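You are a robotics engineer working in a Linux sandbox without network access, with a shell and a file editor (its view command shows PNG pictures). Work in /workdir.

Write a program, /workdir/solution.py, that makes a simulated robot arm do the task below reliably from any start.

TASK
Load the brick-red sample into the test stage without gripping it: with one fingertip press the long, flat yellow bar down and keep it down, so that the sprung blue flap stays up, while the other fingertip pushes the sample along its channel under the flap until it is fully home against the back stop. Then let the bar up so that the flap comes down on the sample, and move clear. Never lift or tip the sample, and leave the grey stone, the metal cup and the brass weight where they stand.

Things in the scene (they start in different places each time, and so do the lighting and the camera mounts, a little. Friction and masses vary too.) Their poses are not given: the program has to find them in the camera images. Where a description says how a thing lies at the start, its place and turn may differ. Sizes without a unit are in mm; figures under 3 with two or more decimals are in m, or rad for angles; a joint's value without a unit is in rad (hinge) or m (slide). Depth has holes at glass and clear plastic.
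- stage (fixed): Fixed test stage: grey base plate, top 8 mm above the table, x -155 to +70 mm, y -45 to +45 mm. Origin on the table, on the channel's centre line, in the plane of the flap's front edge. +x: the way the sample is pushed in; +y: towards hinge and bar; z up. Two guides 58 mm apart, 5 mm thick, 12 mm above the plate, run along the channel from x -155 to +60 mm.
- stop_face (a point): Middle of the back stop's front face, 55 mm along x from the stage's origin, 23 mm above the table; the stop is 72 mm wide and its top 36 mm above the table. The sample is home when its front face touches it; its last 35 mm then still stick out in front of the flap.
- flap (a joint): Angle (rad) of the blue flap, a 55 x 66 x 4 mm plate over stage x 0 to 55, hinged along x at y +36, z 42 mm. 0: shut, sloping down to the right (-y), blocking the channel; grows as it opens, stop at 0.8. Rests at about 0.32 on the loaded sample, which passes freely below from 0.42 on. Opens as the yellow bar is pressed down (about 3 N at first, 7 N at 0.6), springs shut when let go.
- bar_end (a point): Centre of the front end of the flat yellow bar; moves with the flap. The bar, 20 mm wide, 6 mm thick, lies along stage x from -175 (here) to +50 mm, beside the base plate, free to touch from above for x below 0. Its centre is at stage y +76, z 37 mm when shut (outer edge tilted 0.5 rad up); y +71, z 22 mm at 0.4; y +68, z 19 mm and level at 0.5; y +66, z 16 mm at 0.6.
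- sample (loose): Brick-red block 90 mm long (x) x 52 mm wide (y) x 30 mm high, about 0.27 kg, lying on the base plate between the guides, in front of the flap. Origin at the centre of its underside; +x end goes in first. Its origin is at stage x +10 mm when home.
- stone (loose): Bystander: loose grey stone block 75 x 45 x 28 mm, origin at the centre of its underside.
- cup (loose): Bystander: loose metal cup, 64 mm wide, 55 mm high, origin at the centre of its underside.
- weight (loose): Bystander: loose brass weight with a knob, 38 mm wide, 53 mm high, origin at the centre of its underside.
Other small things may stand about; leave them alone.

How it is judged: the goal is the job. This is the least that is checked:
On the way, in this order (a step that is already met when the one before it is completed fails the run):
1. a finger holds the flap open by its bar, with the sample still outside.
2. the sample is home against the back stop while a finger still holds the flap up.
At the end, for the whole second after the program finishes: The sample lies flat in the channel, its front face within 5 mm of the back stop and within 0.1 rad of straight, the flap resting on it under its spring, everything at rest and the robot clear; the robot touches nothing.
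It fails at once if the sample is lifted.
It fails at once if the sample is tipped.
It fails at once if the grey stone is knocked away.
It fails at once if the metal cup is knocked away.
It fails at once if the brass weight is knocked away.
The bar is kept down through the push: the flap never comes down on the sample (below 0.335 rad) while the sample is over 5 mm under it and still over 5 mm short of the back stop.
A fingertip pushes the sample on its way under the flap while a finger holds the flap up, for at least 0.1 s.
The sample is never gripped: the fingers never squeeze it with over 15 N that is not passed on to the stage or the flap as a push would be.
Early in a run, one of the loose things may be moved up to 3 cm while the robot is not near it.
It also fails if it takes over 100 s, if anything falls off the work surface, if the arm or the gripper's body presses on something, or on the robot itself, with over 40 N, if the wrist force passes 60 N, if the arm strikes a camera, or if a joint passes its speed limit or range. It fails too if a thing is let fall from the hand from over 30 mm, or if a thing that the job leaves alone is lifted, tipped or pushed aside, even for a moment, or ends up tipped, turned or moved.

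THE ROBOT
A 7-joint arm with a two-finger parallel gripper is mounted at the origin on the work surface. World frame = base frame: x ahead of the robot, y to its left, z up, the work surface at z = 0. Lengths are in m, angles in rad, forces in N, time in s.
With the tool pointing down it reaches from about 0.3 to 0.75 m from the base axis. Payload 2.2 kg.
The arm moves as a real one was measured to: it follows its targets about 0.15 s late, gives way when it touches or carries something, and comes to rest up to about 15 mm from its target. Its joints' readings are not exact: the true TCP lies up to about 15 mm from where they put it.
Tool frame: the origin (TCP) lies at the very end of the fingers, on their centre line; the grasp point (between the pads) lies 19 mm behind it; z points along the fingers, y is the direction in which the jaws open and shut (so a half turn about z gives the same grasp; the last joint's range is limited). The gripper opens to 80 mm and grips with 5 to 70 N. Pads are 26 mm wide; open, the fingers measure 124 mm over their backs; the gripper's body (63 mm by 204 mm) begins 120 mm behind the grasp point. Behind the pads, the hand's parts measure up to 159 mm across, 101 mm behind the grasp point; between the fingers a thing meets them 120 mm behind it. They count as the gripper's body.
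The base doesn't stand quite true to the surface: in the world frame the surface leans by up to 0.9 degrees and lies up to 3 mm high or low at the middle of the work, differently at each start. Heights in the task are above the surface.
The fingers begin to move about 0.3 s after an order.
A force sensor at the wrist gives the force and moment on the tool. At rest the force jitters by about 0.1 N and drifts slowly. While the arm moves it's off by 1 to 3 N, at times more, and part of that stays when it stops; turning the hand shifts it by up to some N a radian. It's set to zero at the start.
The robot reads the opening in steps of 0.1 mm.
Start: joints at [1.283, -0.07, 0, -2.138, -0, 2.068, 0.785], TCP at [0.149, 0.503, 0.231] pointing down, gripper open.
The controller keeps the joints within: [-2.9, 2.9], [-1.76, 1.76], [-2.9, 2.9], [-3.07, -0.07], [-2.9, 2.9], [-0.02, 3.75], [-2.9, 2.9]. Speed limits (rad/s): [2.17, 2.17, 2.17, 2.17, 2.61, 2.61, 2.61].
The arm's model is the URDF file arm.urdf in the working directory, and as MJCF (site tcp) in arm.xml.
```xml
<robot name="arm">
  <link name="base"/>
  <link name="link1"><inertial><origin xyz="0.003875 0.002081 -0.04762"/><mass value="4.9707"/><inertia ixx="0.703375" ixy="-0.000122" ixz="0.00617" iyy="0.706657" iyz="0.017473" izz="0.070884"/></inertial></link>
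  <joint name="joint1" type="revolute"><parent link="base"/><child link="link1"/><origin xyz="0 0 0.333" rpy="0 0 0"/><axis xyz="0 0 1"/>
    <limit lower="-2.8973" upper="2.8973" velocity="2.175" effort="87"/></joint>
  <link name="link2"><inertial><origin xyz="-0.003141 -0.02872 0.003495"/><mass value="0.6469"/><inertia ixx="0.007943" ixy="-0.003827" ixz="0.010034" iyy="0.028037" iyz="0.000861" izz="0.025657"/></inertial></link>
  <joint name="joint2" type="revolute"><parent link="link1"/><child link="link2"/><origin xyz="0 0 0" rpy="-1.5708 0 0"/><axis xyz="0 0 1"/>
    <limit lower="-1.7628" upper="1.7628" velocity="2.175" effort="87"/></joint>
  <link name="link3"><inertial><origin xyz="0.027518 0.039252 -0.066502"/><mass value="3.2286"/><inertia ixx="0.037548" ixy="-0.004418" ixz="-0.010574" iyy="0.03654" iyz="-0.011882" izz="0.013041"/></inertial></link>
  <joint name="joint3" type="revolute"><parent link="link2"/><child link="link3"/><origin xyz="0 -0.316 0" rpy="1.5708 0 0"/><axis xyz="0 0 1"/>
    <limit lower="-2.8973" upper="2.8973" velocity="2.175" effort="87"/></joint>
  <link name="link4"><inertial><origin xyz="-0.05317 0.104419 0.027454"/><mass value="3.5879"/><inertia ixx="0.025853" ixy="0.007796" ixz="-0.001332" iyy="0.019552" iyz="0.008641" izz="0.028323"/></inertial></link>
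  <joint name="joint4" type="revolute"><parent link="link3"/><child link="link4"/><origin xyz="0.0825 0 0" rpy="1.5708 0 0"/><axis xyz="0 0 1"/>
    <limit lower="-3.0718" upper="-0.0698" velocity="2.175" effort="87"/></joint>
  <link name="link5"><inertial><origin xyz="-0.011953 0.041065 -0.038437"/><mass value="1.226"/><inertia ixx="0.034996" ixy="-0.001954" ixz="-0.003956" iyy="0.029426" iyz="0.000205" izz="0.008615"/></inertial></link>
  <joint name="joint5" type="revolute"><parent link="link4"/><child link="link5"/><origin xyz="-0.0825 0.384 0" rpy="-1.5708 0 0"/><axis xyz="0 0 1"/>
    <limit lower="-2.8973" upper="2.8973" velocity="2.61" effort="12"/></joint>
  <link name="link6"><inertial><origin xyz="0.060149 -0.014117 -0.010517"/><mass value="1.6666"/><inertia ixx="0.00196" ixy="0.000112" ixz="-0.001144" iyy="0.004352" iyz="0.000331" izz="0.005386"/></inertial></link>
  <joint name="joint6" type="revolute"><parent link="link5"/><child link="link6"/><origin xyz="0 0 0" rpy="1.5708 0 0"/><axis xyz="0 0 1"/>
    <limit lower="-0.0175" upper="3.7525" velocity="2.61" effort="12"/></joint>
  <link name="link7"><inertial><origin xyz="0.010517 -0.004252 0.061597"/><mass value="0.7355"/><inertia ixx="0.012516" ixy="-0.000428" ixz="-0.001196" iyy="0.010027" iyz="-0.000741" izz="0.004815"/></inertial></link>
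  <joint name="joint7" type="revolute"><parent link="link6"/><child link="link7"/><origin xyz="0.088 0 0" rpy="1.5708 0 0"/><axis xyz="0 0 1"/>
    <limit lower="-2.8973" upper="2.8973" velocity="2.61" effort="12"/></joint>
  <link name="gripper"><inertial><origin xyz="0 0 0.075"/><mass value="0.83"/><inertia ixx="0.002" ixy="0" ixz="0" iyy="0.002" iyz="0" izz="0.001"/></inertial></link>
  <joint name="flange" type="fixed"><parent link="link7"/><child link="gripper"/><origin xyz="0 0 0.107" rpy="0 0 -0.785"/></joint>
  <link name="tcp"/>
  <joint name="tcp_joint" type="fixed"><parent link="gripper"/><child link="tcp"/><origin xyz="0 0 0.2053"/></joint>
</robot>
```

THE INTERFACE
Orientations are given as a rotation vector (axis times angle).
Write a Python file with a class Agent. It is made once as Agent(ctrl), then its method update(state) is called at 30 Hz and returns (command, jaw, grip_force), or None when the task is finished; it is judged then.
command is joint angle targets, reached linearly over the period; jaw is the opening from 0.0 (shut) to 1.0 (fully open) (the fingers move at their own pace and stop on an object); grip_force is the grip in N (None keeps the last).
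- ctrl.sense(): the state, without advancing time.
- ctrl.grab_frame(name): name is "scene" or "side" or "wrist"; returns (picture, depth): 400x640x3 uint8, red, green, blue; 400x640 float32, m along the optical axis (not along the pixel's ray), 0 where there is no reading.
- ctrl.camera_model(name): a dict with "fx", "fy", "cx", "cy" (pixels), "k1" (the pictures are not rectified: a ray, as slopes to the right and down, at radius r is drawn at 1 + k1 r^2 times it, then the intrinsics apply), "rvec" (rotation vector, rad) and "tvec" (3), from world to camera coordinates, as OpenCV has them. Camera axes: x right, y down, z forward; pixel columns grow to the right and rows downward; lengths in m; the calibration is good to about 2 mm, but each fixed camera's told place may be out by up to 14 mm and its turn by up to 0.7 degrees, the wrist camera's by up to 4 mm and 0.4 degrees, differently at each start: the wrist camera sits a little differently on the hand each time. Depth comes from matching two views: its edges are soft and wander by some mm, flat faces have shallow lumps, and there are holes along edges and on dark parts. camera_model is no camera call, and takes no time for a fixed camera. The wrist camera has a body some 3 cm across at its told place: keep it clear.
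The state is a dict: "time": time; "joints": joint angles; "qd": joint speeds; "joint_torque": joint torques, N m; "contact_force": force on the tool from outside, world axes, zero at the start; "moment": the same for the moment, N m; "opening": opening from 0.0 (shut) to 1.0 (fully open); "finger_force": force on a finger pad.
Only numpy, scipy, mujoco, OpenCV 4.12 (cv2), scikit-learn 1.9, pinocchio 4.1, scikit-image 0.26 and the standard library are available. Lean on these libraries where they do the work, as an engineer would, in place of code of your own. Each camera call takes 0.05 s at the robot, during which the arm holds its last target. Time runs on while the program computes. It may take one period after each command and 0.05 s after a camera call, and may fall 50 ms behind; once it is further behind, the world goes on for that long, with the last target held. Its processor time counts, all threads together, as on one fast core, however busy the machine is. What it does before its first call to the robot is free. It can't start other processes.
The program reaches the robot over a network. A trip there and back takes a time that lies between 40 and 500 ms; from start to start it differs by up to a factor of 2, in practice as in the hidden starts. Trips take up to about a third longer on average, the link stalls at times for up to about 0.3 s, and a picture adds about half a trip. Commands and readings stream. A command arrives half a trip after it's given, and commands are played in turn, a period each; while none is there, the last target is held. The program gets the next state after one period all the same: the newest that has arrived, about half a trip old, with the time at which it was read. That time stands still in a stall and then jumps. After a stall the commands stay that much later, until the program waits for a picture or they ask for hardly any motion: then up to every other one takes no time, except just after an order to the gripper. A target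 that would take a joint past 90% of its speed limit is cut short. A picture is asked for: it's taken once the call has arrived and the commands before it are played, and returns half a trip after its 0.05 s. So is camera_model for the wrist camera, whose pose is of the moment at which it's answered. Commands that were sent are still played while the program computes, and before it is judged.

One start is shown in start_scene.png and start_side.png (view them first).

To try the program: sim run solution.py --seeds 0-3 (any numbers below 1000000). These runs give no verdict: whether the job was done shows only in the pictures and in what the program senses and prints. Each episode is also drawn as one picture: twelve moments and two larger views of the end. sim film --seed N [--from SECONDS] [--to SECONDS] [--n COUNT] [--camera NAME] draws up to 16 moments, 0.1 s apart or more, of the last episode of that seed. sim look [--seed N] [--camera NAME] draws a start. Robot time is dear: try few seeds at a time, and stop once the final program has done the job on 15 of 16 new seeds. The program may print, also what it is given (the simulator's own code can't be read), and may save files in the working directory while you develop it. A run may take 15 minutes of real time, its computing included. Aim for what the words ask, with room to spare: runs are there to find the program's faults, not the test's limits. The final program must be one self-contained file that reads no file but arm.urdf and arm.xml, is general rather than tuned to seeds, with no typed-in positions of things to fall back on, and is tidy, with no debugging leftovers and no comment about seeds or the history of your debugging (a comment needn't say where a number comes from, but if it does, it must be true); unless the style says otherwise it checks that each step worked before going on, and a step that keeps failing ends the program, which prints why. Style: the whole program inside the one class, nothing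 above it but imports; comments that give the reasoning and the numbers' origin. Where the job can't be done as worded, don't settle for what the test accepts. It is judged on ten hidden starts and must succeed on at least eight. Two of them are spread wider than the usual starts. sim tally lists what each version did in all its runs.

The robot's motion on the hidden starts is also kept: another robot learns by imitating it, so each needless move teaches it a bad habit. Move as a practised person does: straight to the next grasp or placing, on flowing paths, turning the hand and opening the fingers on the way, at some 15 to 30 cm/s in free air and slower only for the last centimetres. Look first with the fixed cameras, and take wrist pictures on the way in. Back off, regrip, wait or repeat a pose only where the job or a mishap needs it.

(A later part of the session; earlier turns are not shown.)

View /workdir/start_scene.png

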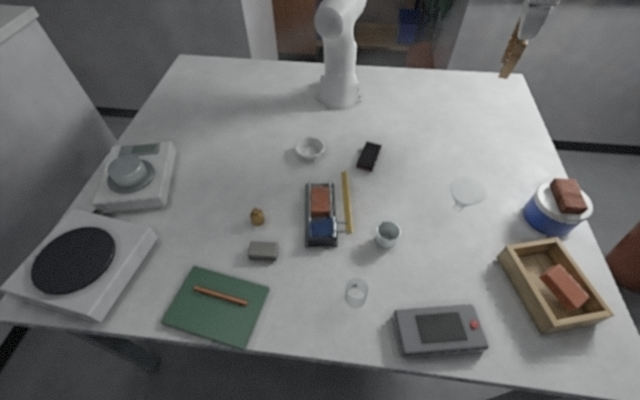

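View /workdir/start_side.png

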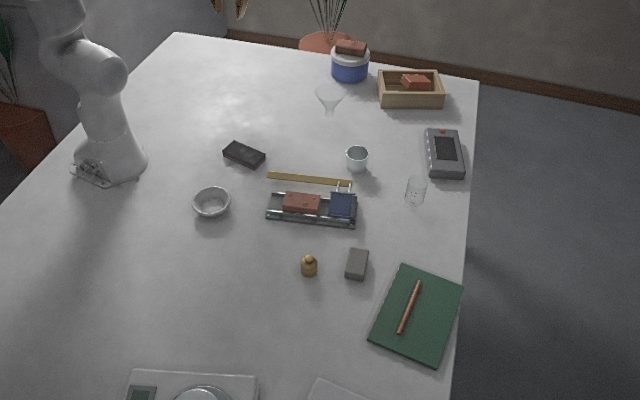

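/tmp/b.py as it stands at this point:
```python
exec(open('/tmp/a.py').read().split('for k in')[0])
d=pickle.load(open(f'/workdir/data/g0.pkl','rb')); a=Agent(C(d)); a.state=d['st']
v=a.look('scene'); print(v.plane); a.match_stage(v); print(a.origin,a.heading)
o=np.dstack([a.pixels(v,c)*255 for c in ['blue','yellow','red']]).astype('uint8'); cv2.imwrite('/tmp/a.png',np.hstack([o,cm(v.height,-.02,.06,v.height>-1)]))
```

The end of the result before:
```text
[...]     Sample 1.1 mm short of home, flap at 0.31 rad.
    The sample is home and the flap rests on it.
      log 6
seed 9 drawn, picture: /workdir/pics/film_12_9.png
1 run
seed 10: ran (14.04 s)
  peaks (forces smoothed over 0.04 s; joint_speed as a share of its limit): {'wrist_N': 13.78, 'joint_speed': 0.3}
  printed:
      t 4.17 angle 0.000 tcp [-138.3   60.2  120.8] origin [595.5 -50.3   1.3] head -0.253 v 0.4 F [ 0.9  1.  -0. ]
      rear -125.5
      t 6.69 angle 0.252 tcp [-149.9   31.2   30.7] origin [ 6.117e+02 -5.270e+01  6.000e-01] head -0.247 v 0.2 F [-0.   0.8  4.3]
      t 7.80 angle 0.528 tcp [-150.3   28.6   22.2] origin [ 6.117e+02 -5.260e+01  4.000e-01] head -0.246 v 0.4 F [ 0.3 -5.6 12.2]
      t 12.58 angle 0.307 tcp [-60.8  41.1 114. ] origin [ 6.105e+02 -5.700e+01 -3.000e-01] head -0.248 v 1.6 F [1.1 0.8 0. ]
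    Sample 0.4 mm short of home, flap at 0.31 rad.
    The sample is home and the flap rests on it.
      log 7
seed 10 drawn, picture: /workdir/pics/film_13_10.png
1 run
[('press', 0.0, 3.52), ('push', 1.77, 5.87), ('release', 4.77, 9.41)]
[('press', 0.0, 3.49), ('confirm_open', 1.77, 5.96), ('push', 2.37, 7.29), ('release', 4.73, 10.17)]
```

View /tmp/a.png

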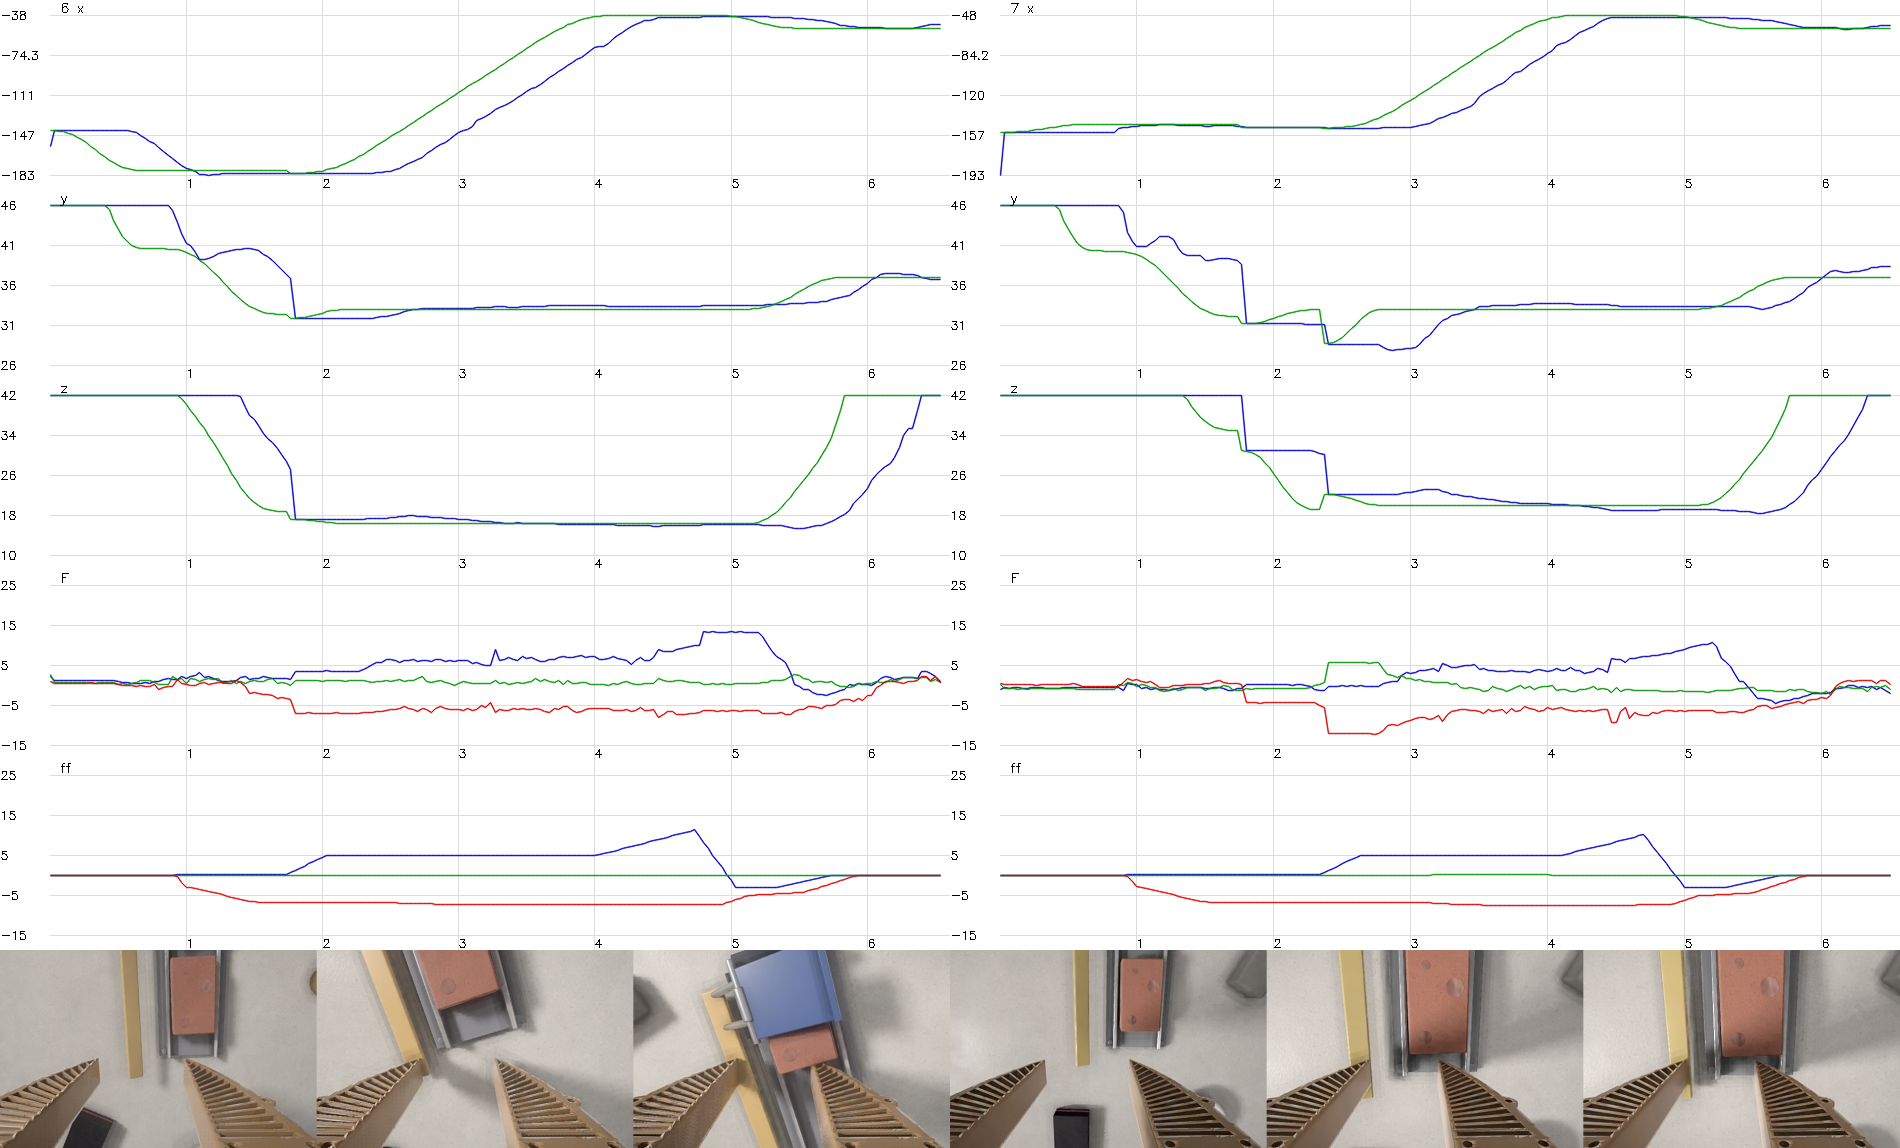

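```bash
cd /workdir; sed -i 's/0,0,.016/0,0,.028/; /s.n==2/d' dev/f_retry.py; cat solution.py dev/wrap.py dev/f_retry.py > dev/t_retry.py; sim run dev/t_retry.py --seeds 11; sed -n 1,235p solution.py; awk 'length>100' solution.py
```

```text
seed 11: ran (20.45 s)
  peaks (forces smoothed over 0.04 s; joint_speed as a share of its limit): {'wrist_N': 14.29, 'joint_speed': 0.3}
  printed:
      t 4.59 angle 0.000 tcp [-148.7   46.6  115.3] origin [554.2  15.1  -1.3] head -0.338 v 1.0 F [-1.   0.6  0.2]
      rear -137.3
      t 7.22 angle 0.000 tcp [-161.7   27.7   38.8] origin [562.1  15.   -1.9] head -0.335 v 0.9 F [-1.1  0.9  0.2]
    Try 1: the bar did not go down (flap at 0.00 rad).
      t 10.75 angle 0.000 tcp [-151.5   46.5  108.5] origin [560.9  12.3  -1.7] head -0.339 v 0.8 F [-1.1  0.9  0.1]
      rear -137.7
      t 13.43 angle 0.641 tcp [-160.4   28.5   18.2] origin [562.3  14.5  -2. ] head -0.336 v 0.7 F [-2.4 -0.4  9.4]
      t 18.90 angle 0.314 tcp [-60.5  39.9 114.3] origin [560.9  10.4  -2.5] head -0.336 v 0.6 F [-1.1  0.8  0.2]
    Sample 0.9 mm short of home, flap at 0.31 rad.
    The sample is home and the flap rests on it.
      log 8
seed 11 drawn, picture: /workdir/pics/film_14_11.png
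1 run
from collections import deque
from types import SimpleNamespace

import cv2
import mujoco
import numpy as np
from scipy.spatial.transform import Rotation
from scipy.stats import theilslopes


class Agent:
    """Loads the sample with a half-open hand: one fingertip on the bar, one behind the sample.

    The pressed bar runs 66 mm beside the channel's centre line with its top 18 mm above the
    table, which is also a good height to push the sample (8 to 38 mm). So, with the fingertips
    that far apart, one stroke down opens the flap and one stroke along the channel loads it.

    The job is a generator that yields one command a period. Goals are given in the stage frame.
    Each wrist picture places that frame anew in the world as the joint readings tell it, so the
    readings' errors cancel. Units are m, rad, N and s.
    """

    DT = 1 / 30
    TRIES = 3

    # Stage and hand, from the task description.
    HINGE = np.array([0.036, 0.042])        # y, z of the hinge
    BAR_SHUT = np.array([0.076, 0.037])     # y, z of the bar's centre with the flap shut
    BAR_LEVEL = 0.5                         # flap angle at which the bar is level
    BAR_HALF_THICK = 0.003
    BAR_FRONT = -0.175
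    SAMPLE_TOP = 0.038
    REAR_HOME = -0.035                      # x of the sample's rear face when it is home
    FLAP_RESTING = 0.32
    FULL_OPENING = 0.080
    FINGER_HALF_WIDTH = 0.013

    # The sample passes from 0.42 on and the flap's stop is at 0.8: hold it in the middle.
    FLAP_HELD = 0.60
    SPREAD = 0.067          # between the fingertips: from the held bar to the channel's middle
    TIP_THICK = 0.002       # the fingers are wedges that end about this thin
    GAP = 0.008             # left behind the sample on the way down, for camera and servo errors
    LOOK_HEIGHT = 0.11      # fingertips well above the bystanders (55 mm), all of the bar in view
    DRAG = 5.0              # of the bar under the fingertip and the sliding sample, as measured
    MOST_PUSH = 20.0        # enough for three times that drag, far below the 60 N wrist limit

    # Servo model: springs and dampers at the joints and at the flange, dry friction and a steady
    # offset torque in each joint. Round figures that match joint torques logged in free air.
    JOINT_K = np.diag([40.0, 30, 50, 25, 35, 25, 10])
    JOINT_D = np.diag([4.0, 6, 5, 5, 3, 2, 1])
    FLANGE_K = np.diag([750.0] * 3 + [15] * 3)
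    FLANGE_D = np.diag([37.0] * 3 + [2] * 3)
    FRICTION = np.array([1.0, 1.4, 0.9, 0.75, 0.8, 0.84, 0.37])
    OFFSET = np.array([-0.2, -0.6, -0.1, 0.65, 0.0, 0.18, 0.0])
    # With the hand pointing down, joints 3 and 5 need not turn; friction would spoil small moves.
    MOVING = [0, 1, 3, 5, 6]

    # OpenCV hue (0 to 180) and its tolerance, read from pictures of the three coloured parts.
    HUES = {"yellow": (24, 11), "red": (4, 9), "blue": (111, 14)}

    def __init__(self, ctrl):
        self.ctrl = ctrl
        self.model = mujoco.MjModel.from_xml_path("arm.xml")
        self.data = mujoco.MjData(self.model)
        self.cameras = {}
        self.recent = deque(maxlen=10)      # the latest states, a third of a second of them
        self.jaw = 1.0
        self.force = np.zeros(3)            # that the hand is to exert, world axes
        self.friction = np.zeros(7)         # that the joints are expected to meet
        self.state = None
        self.joints = self.command = None   # where the arm is meant to be, and the target sent
        self.origin = self.axes = self.heading = None       # the stage frame
        self.skew = 0.0                     # turn of the hand out of square with the channel
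        self.to_bar_tip = None              # from the TCP to the fingertip on the bar
        self.line = None                    # y and z of the TCP during the push
        self.steps = self.job()

    def update(self, state):
        self.state = state
        self.recent.append(state)
        return next(self.steps, None)

    # ------------------------------------------------------------------ the job

    def job(self):
        self.joints = self.command = np.array(self.state["joints"])
        rear = self.find_stage()
        if rear is None:
            print("Stopping: neither fixed camera shows the stage with its sample.")
            return
        for attempt in range(1, self.TRIES + 1):
            try:
                yield from self.approach(rear)
                rear, angle = self.survey()
                yield from self.press(rear, angle)
                yield from self.confirm_open()
                yield from self.push()
                yield from self.release()
                rear, loaded = self.inspect()
                if loaded:
                    print("The sample is home and the flap rests on it.")
                    return
                print(f"Try {attempt}: the sample is not home under the flap.")
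            except RuntimeError as fault:
                print(f"Try {attempt}: {fault}.")
                if self.place()[2] < self.LOOK_HEIGHT / 2:
                    yield from self.release()
        print(f"Stopping: the sample was not loaded in {self.TRIES} tries.")

    def approach(self, rear):
        """One sweep to just behind and above the sample, turning the hand on the way."""
        # 10 mm to the bar's side of the working line, the open fingers hide neither the bar's
        # end nor the sample's, even if the fixed camera was 25 mm out.
        goal = np.array([np.clip(rear - 0.015, -0.155, -0.07), 0.044, self.LOOK_HEIGHT])
        way = goal - self.place()
        time = 0.7 + np.linalg.norm(way) / 0.28
        self.jaw, self.skew = 1.0, 0.0
        # The hand stays high over the clutter for the first third of the way.
        yield from self.move([(way * [1, 1, 0], 0, time, 0.7),
                              (way * [0, 0, 1], time / 3, time, 0.7)])

    def survey(self):
        """Places the stage from close by; returns the x of the sample's rear and the flap angle."""
        view = self.look("wrist")
        angle, bar = self.align_with_bar(view)
        slip = np.percentile(bar[:, 0], 0.2) - self.BAR_FRONT
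        if abs(slip) > 0.04:
            raise RuntimeError("the bar's end is not where the fixed camera saw it")
        self.origin = self.origin + self.axes[:, 0] * slip
        return self.sample_rear(view), angle

    def press(self, rear, angle):
        """Comes down behind the sample and, in the same stroke, takes the bar along its arc."""
        pusher_x = rear - self.FINGER_HALF_WIDTH - self.GAP
        # If the sample lies so far back that the other fingertip would overhang the bar's end,
        # the hand is turned to let that fingertip lead. At 0.35 rad it still ends short of x = 0.
        lead = max(0.0, self.BAR_FRONT + 0.006 - pusher_x)
        self.skew = min(np.arctan2(lead, self.SPREAD), 0.35)
        self.to_bar_tip = np.array([np.tan(self.skew), 1, 0]) * self.SPREAD / 2
        self.jaw = (self.SPREAD / np.cos(self.skew) - self.TIP_THICK) / self.FULL_OPENING
        tip_x = pusher_x + 2 * self.to_bar_tip[0]
        touch = np.r_[tip_x, self.bar_top(angle)] - self.to_bar_tip
        held = np.r_[tip_x, self.bar_top(self.FLAP_HELD)] - self.to_bar_tip
        way = touch - self.place()

        def spring(place, _):
            # The spring's 3 N at first and 7 N when held, eased in over the last 3 mm of air.
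            top = self.bar_top(0)[1]
            load = np.interp(place[2], [held[2], top], [7.0, 3.0])
            return np.array([0, 0, -load * np.clip((touch[2] - place[2]) / 0.003 + 1, 0, 1)])

        # The sideways correction is over before the tips are down at the bar's height.
        yield from self.move([(way * [1, 1, 0], 0, 0.75),
                              (way * [0, 0, 1], 0, 1.2),
                              (held - touch, 0.85, 1.75)], spring)

    def confirm_open(self):
        """Reads the flap angle off the bar's height and sets the line along which to push."""
        for _ in range(self.TRIES):
            view = self.look("wrist")
            angle, _ = self.align_with_bar(view, beyond=self.place()[0] + 0.04)
            place = self.place()
            y, z = self.bar_top(self.FLAP_HELD)
            self.line = np.array([0, y - self.to_bar_tip[1],
                                  place[2] + z - self.bar_top(angle)[1]])
            if angle > 0.48:
                return
            if abs(self.line[2] - place[2]) > 0.012:
                break
            yield from self.move([((self.line - place) * [0, 1, 1], 0, 0.6)])
        raise RuntimeError(f"the bar did not go down (flap at {angle:.2f} rad)")

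    def push(self):
        """Slides along the bar until the sample is felt to be against the back stop."""
        start = self.place()
        home = self.REAR_HOME - self.FINGER_HALF_WIDTH + self.to_bar_tip[0]
        length = home - start[0]
        time = 0.7 + max(length, 0.04) / 0.08
        hold = self.force @ self.axes * [0, 1, 1]
        trim = np.zeros(3)
        drags = []

        def load(_, t):
            actual = self.place(self.state["joints"])
            if t > 0.8:
                # Slow integral action (readings are up to 0.7 s old) keeps the tip on its line.
                trim[:] = np.clip(trim + (self.line - actual) * [0, 350, 600] * self.DT, -4, 4)
            if start[0] + 0.015 < actual[0] < home - 0.012:
                drags.append(self.push_force())
            # The arm gives about 2 mm per N. So the drag is fed forward, and the last
            # millimetres are made by a force that grows by 9 N a second until the stop is felt.
            along = self.DRAG * min(t / 0.3, 1) + 9 * max(t - time + 0.2, 0)
            return hold + trim + [min(along, self.MOST_PUSH), 0, 0]

        yield from self.move([(np.array([length, 0, 0]), 0, time, 0.7),
                              ((self.line - start) * [0, 1, 1], 0, 0.5)], load)
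        for t in time + np.arange(self.DT, 3.0, self.DT):
            self.force = self.axes @ load(None, t)
            yield self.servo(self.joints)
            old, new = self.recent[0], self.recent[-1]
            x = self.place(new["joints"])[0]
            span = new["time"] - old["time"]
            still = span > 0.15 and abs(x - self.place(old["joints"])[0]) < 0.004 * span
            # 3 N over the drag: the force sensor can be out by that much after a move.
            firm = self.push_force() > (np.median(drags) if drags else self.DRAG) + 3
            if still and firm and x > home - 0.010:
                return
        print("The back stop was not felt where expected; the last picture will decide.")

    def release(self):
        """Draws back off the sample, lets the bar up gently and rises clear, in one curve."""
        # The push must be gone before the hand rises, or friction would lift the sample's end.
        loaded = self.force @ self.axes
        rise = self.LOOK_HEIGHT - self.place()[2]

        def unload(_, t):
            # Sliding back, the fingertip meets some 3 N of drag from the bar.
            along = np.interp(t, [0, 0.3, 0.6, 1.0], [loaded[0], -3, -3, 0])
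            return np.r_[along, loaded[1:] * np.interp(t, [0.2, 0.4, 0.8, 1.2], [1, 0.7, 0.6, 0])]

        yield from self.move([(np.array([-0.012, 0, 0]), 0.1, 0.8),
                              (np.array([0, 0.004, 0.014]), 0.35, 1.15),
                              (np.array([0, 0, rise - 0.014]), 0.8, 1.8)], unload)

    def inspect(self):
        """Returns the x of the sample's rear, and whether it is home with the flap lying on it."""
        view = self.look("wrist")
        angle, _ = self.align_with_bar(view, beyond=self.place()[0] + 0.03)
        flap = self.patch(view, "blue", (-0.02, 0.06), (-0.03, 0.03), 0.042, "the flap")
        rear = self.sample_rear(view)
        short = self.REAR_HOME - (rear - np.percentile(flap[:, 0], 0.5))
        print(f"Sample {short * 1000:.1f} mm short of home, flap at {angle:.2f} rad.")
        return rear, short < 0.004 and abs(angle - self.FLAP_RESTING) < 0.08

    def push_force(self):
        """Pixel rays and pose of a camera, asked for once; the wrist's pose is in the tool frame."""
```

```bash
cd /workdir; python - <<'E'
s=open('solution.py').read()
def rep(a,b):
    global s
    assert s.count(a)==1,a; s=s.replace(a,b)
rep("""# fingertips well above the bystanders (55 mm), all of the bar in view
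""","""# well above the bystanders (55 mm), with the bar's end in view
    CLEAR_HEIGHT = 0.15     # a hand's breadth above the loaded stage
""")
rep("rise = self.LOOK_HEIGHT -","rise = self.CLEAR_HEIGHT -")
rep("0.8, 1.8)], unload","0.8, 1.9)], unload")
rep("""            if angle > 0.48:
""","""            if angle > 0.48:        # safely past 0.42; the rest is taken up as the push begins
                print(f"The flap is held up at {angle:.2f} rad.")
""")
rep("""            if abs(self.line[2] - place[2]) > 0.012:
""","""            if abs(self.line[2] - place[2]) > 0.012:        # half the stroke: the tip has missed
""")
rep("asked for once; the wrist's pose is in the tool frame","asked for once (for the wrist, in the tool frame)")
rep("""        short = self.REAR_HOME -""","""        # Home, it sticks out 35 mm in front of the flap; blur at the two edges adds about 1 mm.
        short = self.REAR_HOME -""")
open('solution.py','w').write(s)
E
awk 'length>100' solution.py; sim run solution.py --seeds 100-107
```

```text
seed 100: ran (12.84 s)
  peaks (forces smoothed over 0.04 s; joint_speed as a share of its limit): {'wrist_N': 13.55, 'joint_speed': 0.28}
  printed:
    The flap is held up at 0.57 rad.
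    Sample 1.4 mm short of home, flap at 0.32 rad.
    The sample is home and the flap rests on it.
seed 101: ran (12.73 s)
  peaks (forces smoothed over 0.04 s; joint_speed as a share of its limit): {'wrist_N': 12.28, 'joint_speed': 0.29}
  printed:
    The flap is held up at 0.53 rad.
    Sample 0.2 mm short of home, flap at 0.32 rad.
    The sample is home and the flap rests on it.
seed 102: ran (14.25 s, 0.05 s of it while the program computed)
  peaks (forces smoothed over 0.04 s; joint_speed as a share of its limit): {'wrist_N': 14.37, 'joint_speed': 0.3}
  printed:
    The flap is held up at 0.71 rad.
    Sample 1.1 mm short of home, flap at 0.31 rad.
    The sample is home and the flap rests on it.
seed 103: ran (14.24 s, 0.07 s of it while the program computed)
  peaks (forces smoothed over 0.04 s; joint_speed as a share of its limit): {'wrist_N': 13.18, 'joint_speed': 0.38}
  printed:
    The flap is held up at 0.62 rad.
    Sample 1.2 mm short of home, flap at 0.31 rad.
    The sample is home and the flap rests on it.
seed 104: ran (11.92 s)
  peaks (forces smoothed over 0.04 s; joint_speed as a share of its limit): {'wrist_N': 13.65, 'joint_speed': 0.28}
  printed:
    The flap is held up at 0.62 rad.
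    Sample 1.2 mm short of home, flap at 0.31 rad.
    The sample is home and the flap rests on it.
seed 105: ran (12.45 s)
  peaks (forces smoothed over 0.04 s; joint_speed as a share of its limit): {'wrist_N': 12.97, 'joint_speed': 0.29}
  printed:
    The flap is held up at 0.56 rad.
    Sample 0.7 mm short of home, flap at 0.31 rad.
    The sample is home and the flap rests on it.
seed 106: ran (13.62 s, 0.07 s of it while the program computed)
  peaks (forces smoothed over 0.04 s; joint_speed as a share of its limit): {'wrist_N': 12.42, 'joint_speed': 0.31}
  printed:
    The flap is held up at 0.56 rad.
    Sample 1.8 mm short of home, flap at 0.32 rad.
    The sample is home and the flap rests on it.
seed 107: ran (12.8 s)
  peaks (forces smoothed over 0.04 s; joint_speed as a share of its limit): {'wrist_N': 13.23, 'joint_speed': 0.28}
  printed:
    The flap is held up at 0.65 rad.
    Sample 1.9 mm short of home, flap at 0.31 rad.
    The sample is home and the flap rests on it.
seed 100 drawn, picture: /workdir/pics/film_22_100.png
seed 101 drawn, picture: /workdir/pics/film_22_101.png
seed 102 drawn, picture: /workdir/pics/film_22_102.png
seed 103 drawn, picture: /workdir/pics/film_22_103.png
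seed 104 drawn, picture: /workdir/pics/film_22_104.png
seed 105 drawn, picture: /workdir/pics/film_22_105.png
seed 106 drawn, picture: /workdir/pics/film_22_106.png
seed 107 drawn, picture: /workdir/pics/film_22_107.png
8 run
```

```bash
cd /workdir; sim run solution.py --seeds 108-115; sim film --seed 102 --from 6 --to 12.5 --n 16 --camera wrist; sim film --seed 107 --from 8 --to 11 --n 12 --camera side
```

```text
seed 108: ran (13.88 s)
  peaks (forces smoothed over 0.04 s; joint_speed as a share of its limit): {'wrist_N': 14.24, 'joint_speed': 0.28}
  printed:
    The flap is held up at 0.63 rad.
    Sample 1.8 mm short of home, flap at 0.32 rad.
    The sample is home and the flap rests on it.
seed 109: ran (13.98 s, 0.05 s of it while the program computed)
  peaks (forces smoothed over 0.04 s; joint_speed as a share of its limit): {'wrist_N': 15.1, 'joint_speed': 0.27}
  printed:
    The flap is held up at 0.58 rad.
    Sample 1.2 mm short of home, flap at 0.31 rad.
    The sample is home and the flap rests on it.
seed 110: ran (13.13 s)
  peaks (forces smoothed over 0.04 s; joint_speed as a share of its limit): {'wrist_N': 12.72, 'joint_speed': 0.31}
  printed:
    The flap is held up at 0.53 rad.
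    Sample 0.5 mm short of home, flap at 0.32 rad.
    The sample is home and the flap rests on it.
seed 111: ran (13.37 s)
  peaks (forces smoothed over 0.04 s; joint_speed as a share of its limit): {'wrist_N': 12.48, 'joint_speed': 0.38}
  printed:
    The flap is held up at 0.64 rad.
    Sample 2.0 mm short of home, flap at 0.31 rad.
    The sample is home and the flap rests on it.
seed 112: ran (14.2 s)
  peaks (forces smoothed over 0.04 s; joint_speed as a share of its limit): {'wrist_N': 14.32, 'joint_speed': 0.29}
  printed:
    The flap is held up at 0.56 rad.
    Sample 1.0 mm short of home, flap at 0.31 rad.
    The sample is home and the flap rests on it.
seed 113: ran (14.91 s)
  peaks (forces smoothed over 0.04 s; joint_speed as a share of its limit): {'wrist_N': 14.31, 'joint_speed': 0.34}
  printed:
    The flap is held up at 0.58 rad.
    Sample 0.9 mm short of home, flap at 0.32 rad.
    The sample is home and the flap rests on it.
seed 114: ran (14.25 s)
  peaks (forces smoothed over 0.04 s; joint_speed as a share of its limit): {'wrist_N': 13.45, 'joint_speed': 0.36}
  printed:
    The flap is held up at 0.67 rad.
    Sample 1.9 mm short of home, flap at 0.31 rad.
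    The sample is home and the flap rests on it.
seed 115: ran (12.9 s)
  peaks (forces smoothed over 0.04 s; joint_speed as a share of its limit): {'wrist_N': 13.36, 'joint_speed': 0.3}
  printed:
    The flap is held up at 0.69 rad.
    Sample 1.5 mm short of home, flap at 0.31 rad.
    The sample is home and the flap rests on it.
seed 108 drawn, picture: /workdir/pics/film_30_108.png
seed 109 drawn, picture: /workdir/pics/film_30_109.png
seed 110 drawn, picture: /workdir/pics/film_30_110.png
seed 111 drawn, picture: /workdir/pics/film_30_111.png
seed 112 drawn, picture: /workdir/pics/film_30_112.png
seed 113 drawn, picture: /workdir/pics/film_30_113.png
seed 114 drawn, picture: /workdir/pics/film_30_114.png
seed 115 drawn, picture: /workdir/pics/film_30_115.png
8 run
picture: /workdir/pics/part_1_102.png
picture: /workdir/pics/part_2_107.png
```

```bash
cd /workdir; python - <<'E'
import cv2,glob,numpy as np
fs=sorted(glob.glob('pics/film_*_1[01][0-9].png'),key=lambda f:f[-7:]); e=[];b=[]
for f in fs:
    a=cv2.imread(f); w=cv2.resize(a[675:,:600],(400,300),interpolation=cv2.INTER_AREA); cv2.putText(w,f[-7:-4],(5,290),0,.7,(0,0,255),2); e.append(w)
    c=lambda x,y:cv2.resize(a[y+70:y+175,x+85:x+215],None,fx=1.8,fy=1.8,interpolation=cv2.INTER_CUBIC)
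    p=np.hstack([c(0,0),c(900,450)]); cv2.putText(p,f[-7:-4],(5,15),0,.5,(0,0,255),2); b.append(p)
g=lambda l:np.vstack([np.hstack(l[i:i+4]) for i in range(0,16,4)])
cv2.imwrite('/tmp/a.png',g(e)); cv2.imwrite('/tmp/b.png',g(b))
E
sim tally
```

View /tmp/a.png

View /tmp/b.png

View /workdir/pics/part_1_102.png

View /workdir/pics/part_2_107.png

```text
version 1, dev/grab.py: 3 runs, on seeds 0-2; peak wrist force 0 N, highest fall 0 mm, largest shift of a thing to be left alone 0 mm
version 2, dev/ident.py: 2 runs, on seeds 3-4; peak wrist force 2 N, highest fall 0 mm, largest shift of a thing to be left alone 0 mm
version 3, dev/logged.py: 2 runs, on seeds 3-4; peak wrist force 16 N, highest fall 0 mm, largest shift of a thing to be left alone 0 mm
version 4, dev/logged_end.py: 4 runs, on seeds 5-8; peak wrist force 15 N, highest fall 0 mm, largest shift of a thing to be left alone 0 mm
version 5, dev/t_skew.py: 1 runs, on seeds 9; peak wrist force 13 N, highest fall 0 mm, largest shift of a thing to be left alone 0 mm
version 6, dev/t_retry.py: 1 runs, on seeds 10; peak wrist force 14 N, highest fall 0 mm, largest shift of a thing to be left alone 0 mm
version 7, dev/t_retry.py: 1 runs, on seeds 11; peak wrist force 14 N, highest fall 0 mm, largest shift of a thing to be left alone 0 mm
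version 8, solution.py as it stands: 16 runs, on seeds 100-115; peak wrist force 15 N, highest fall 0 mm, largest shift of a thing to be left alone 0 mm
```

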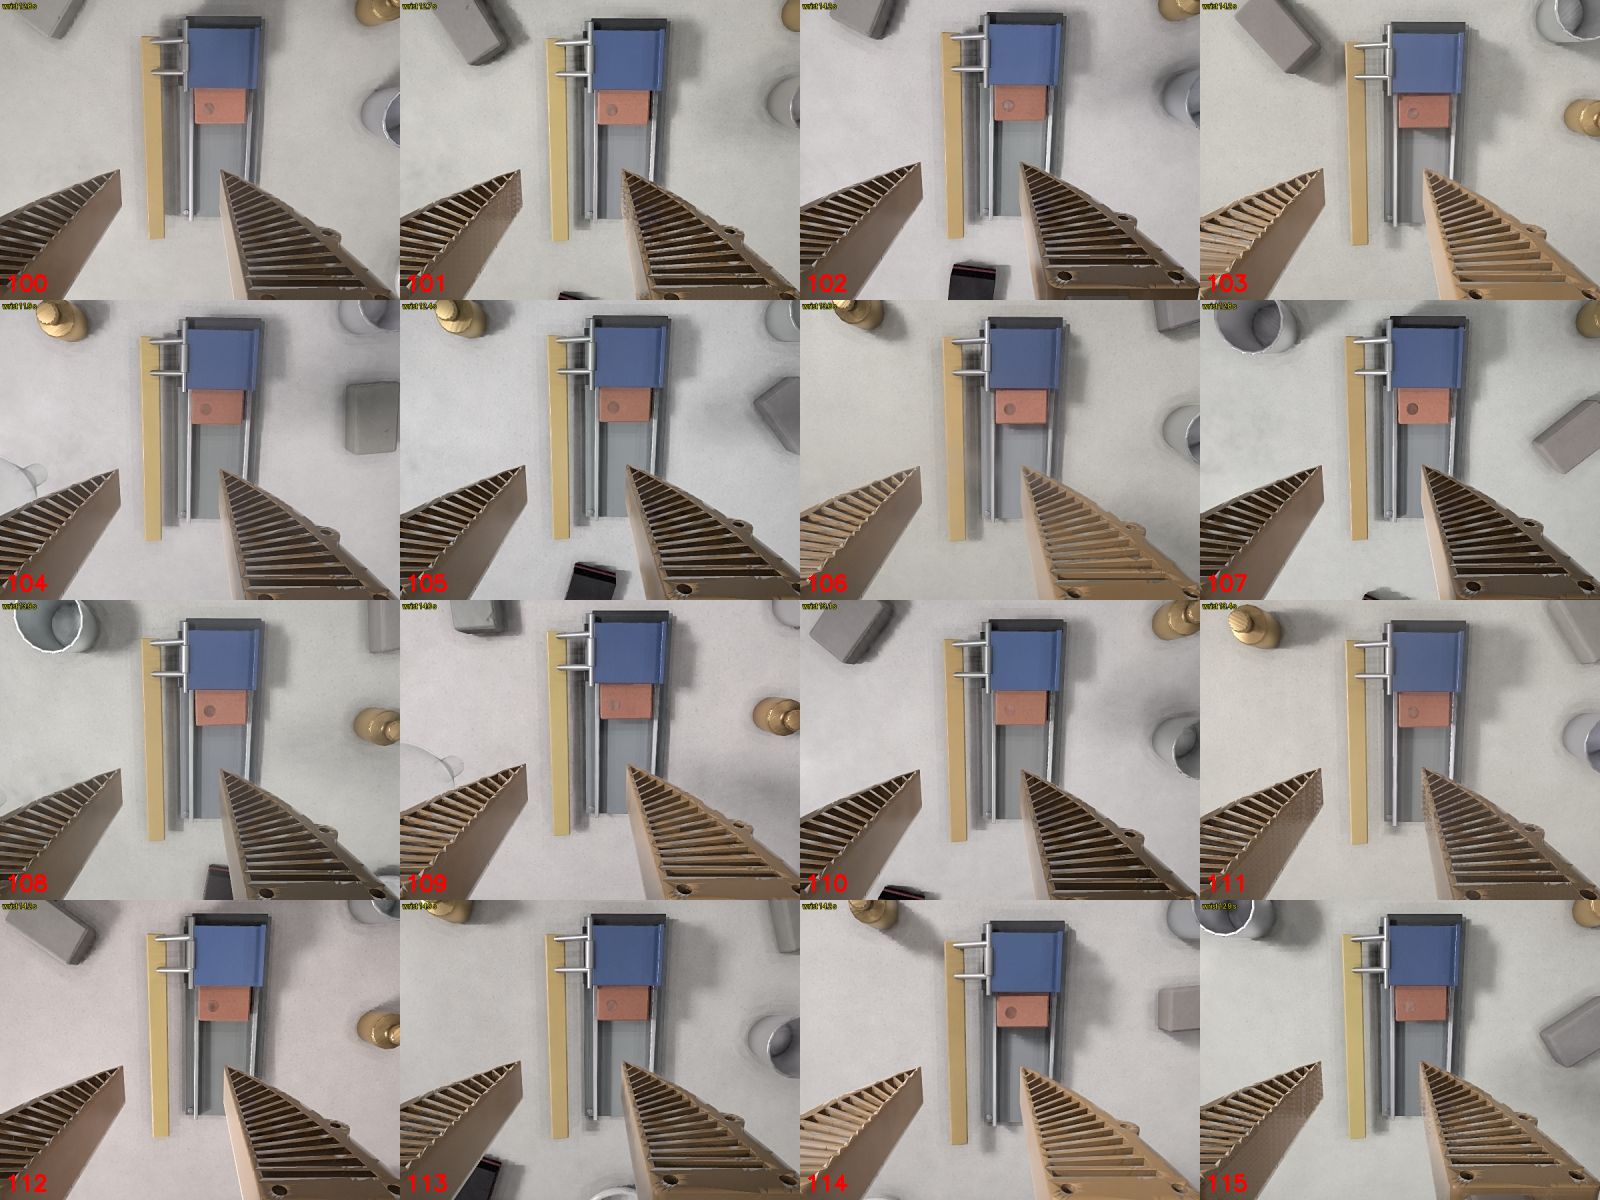

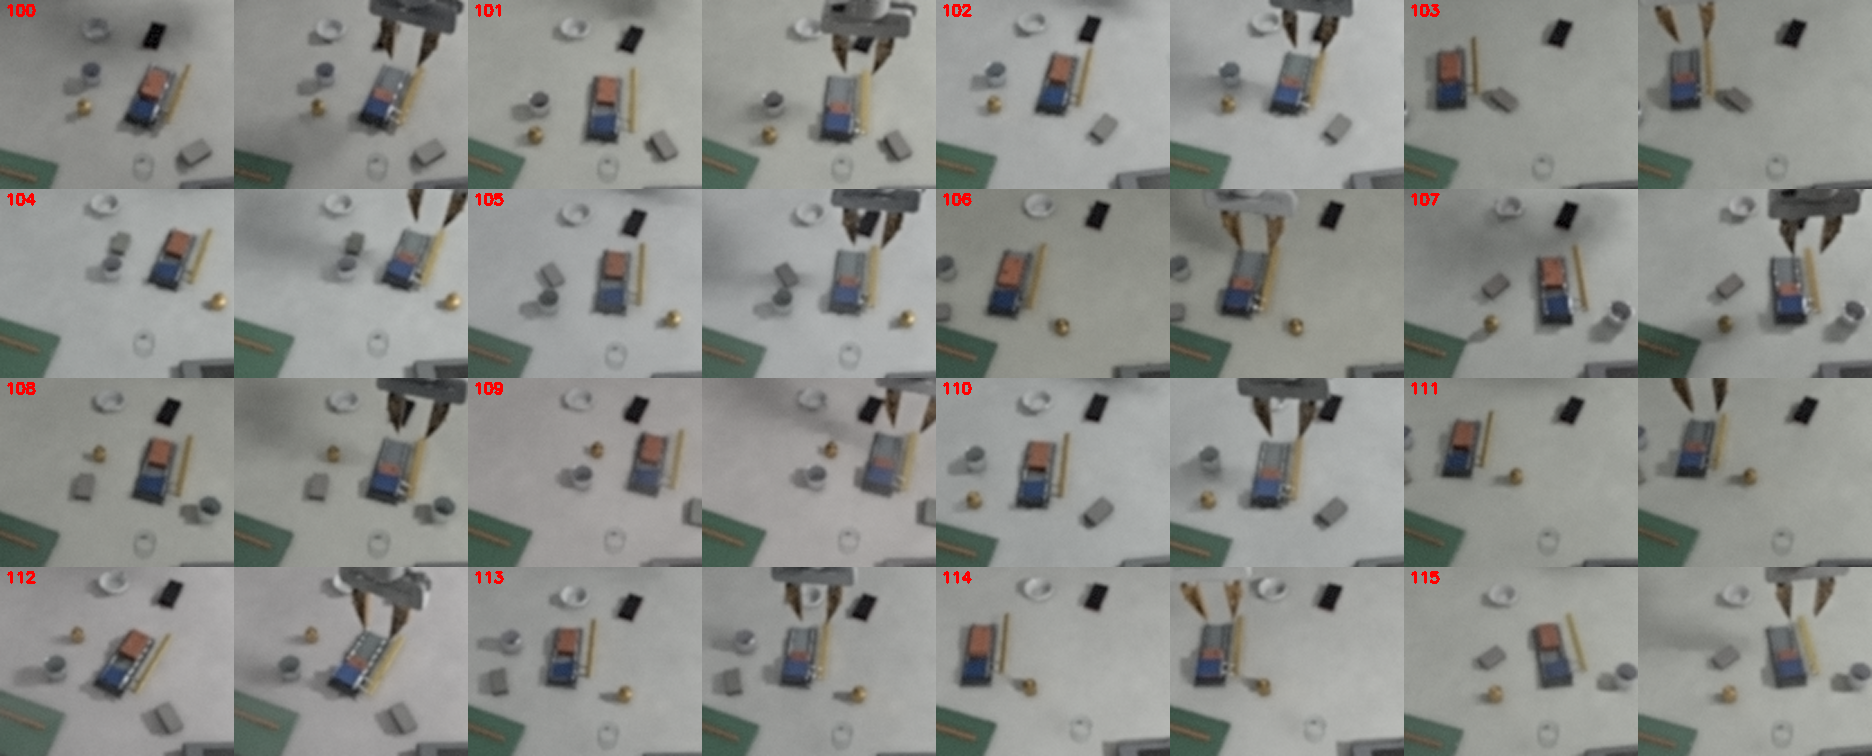

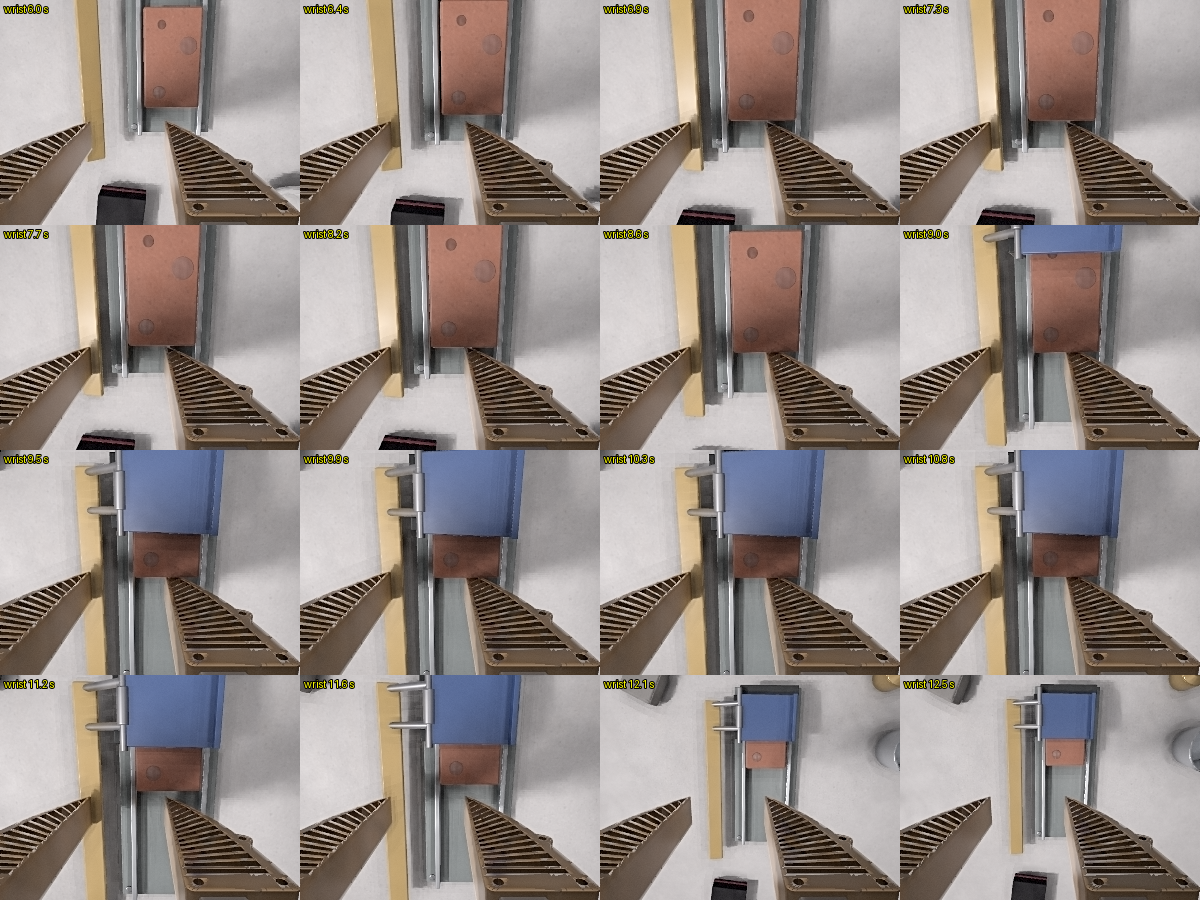

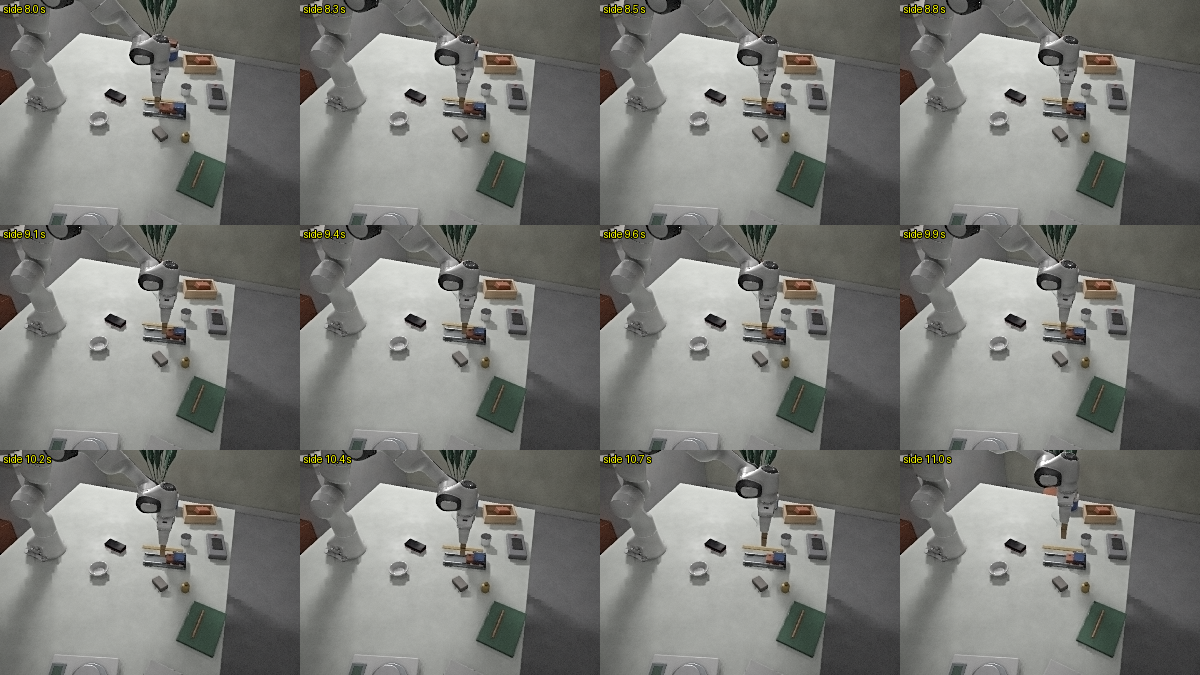

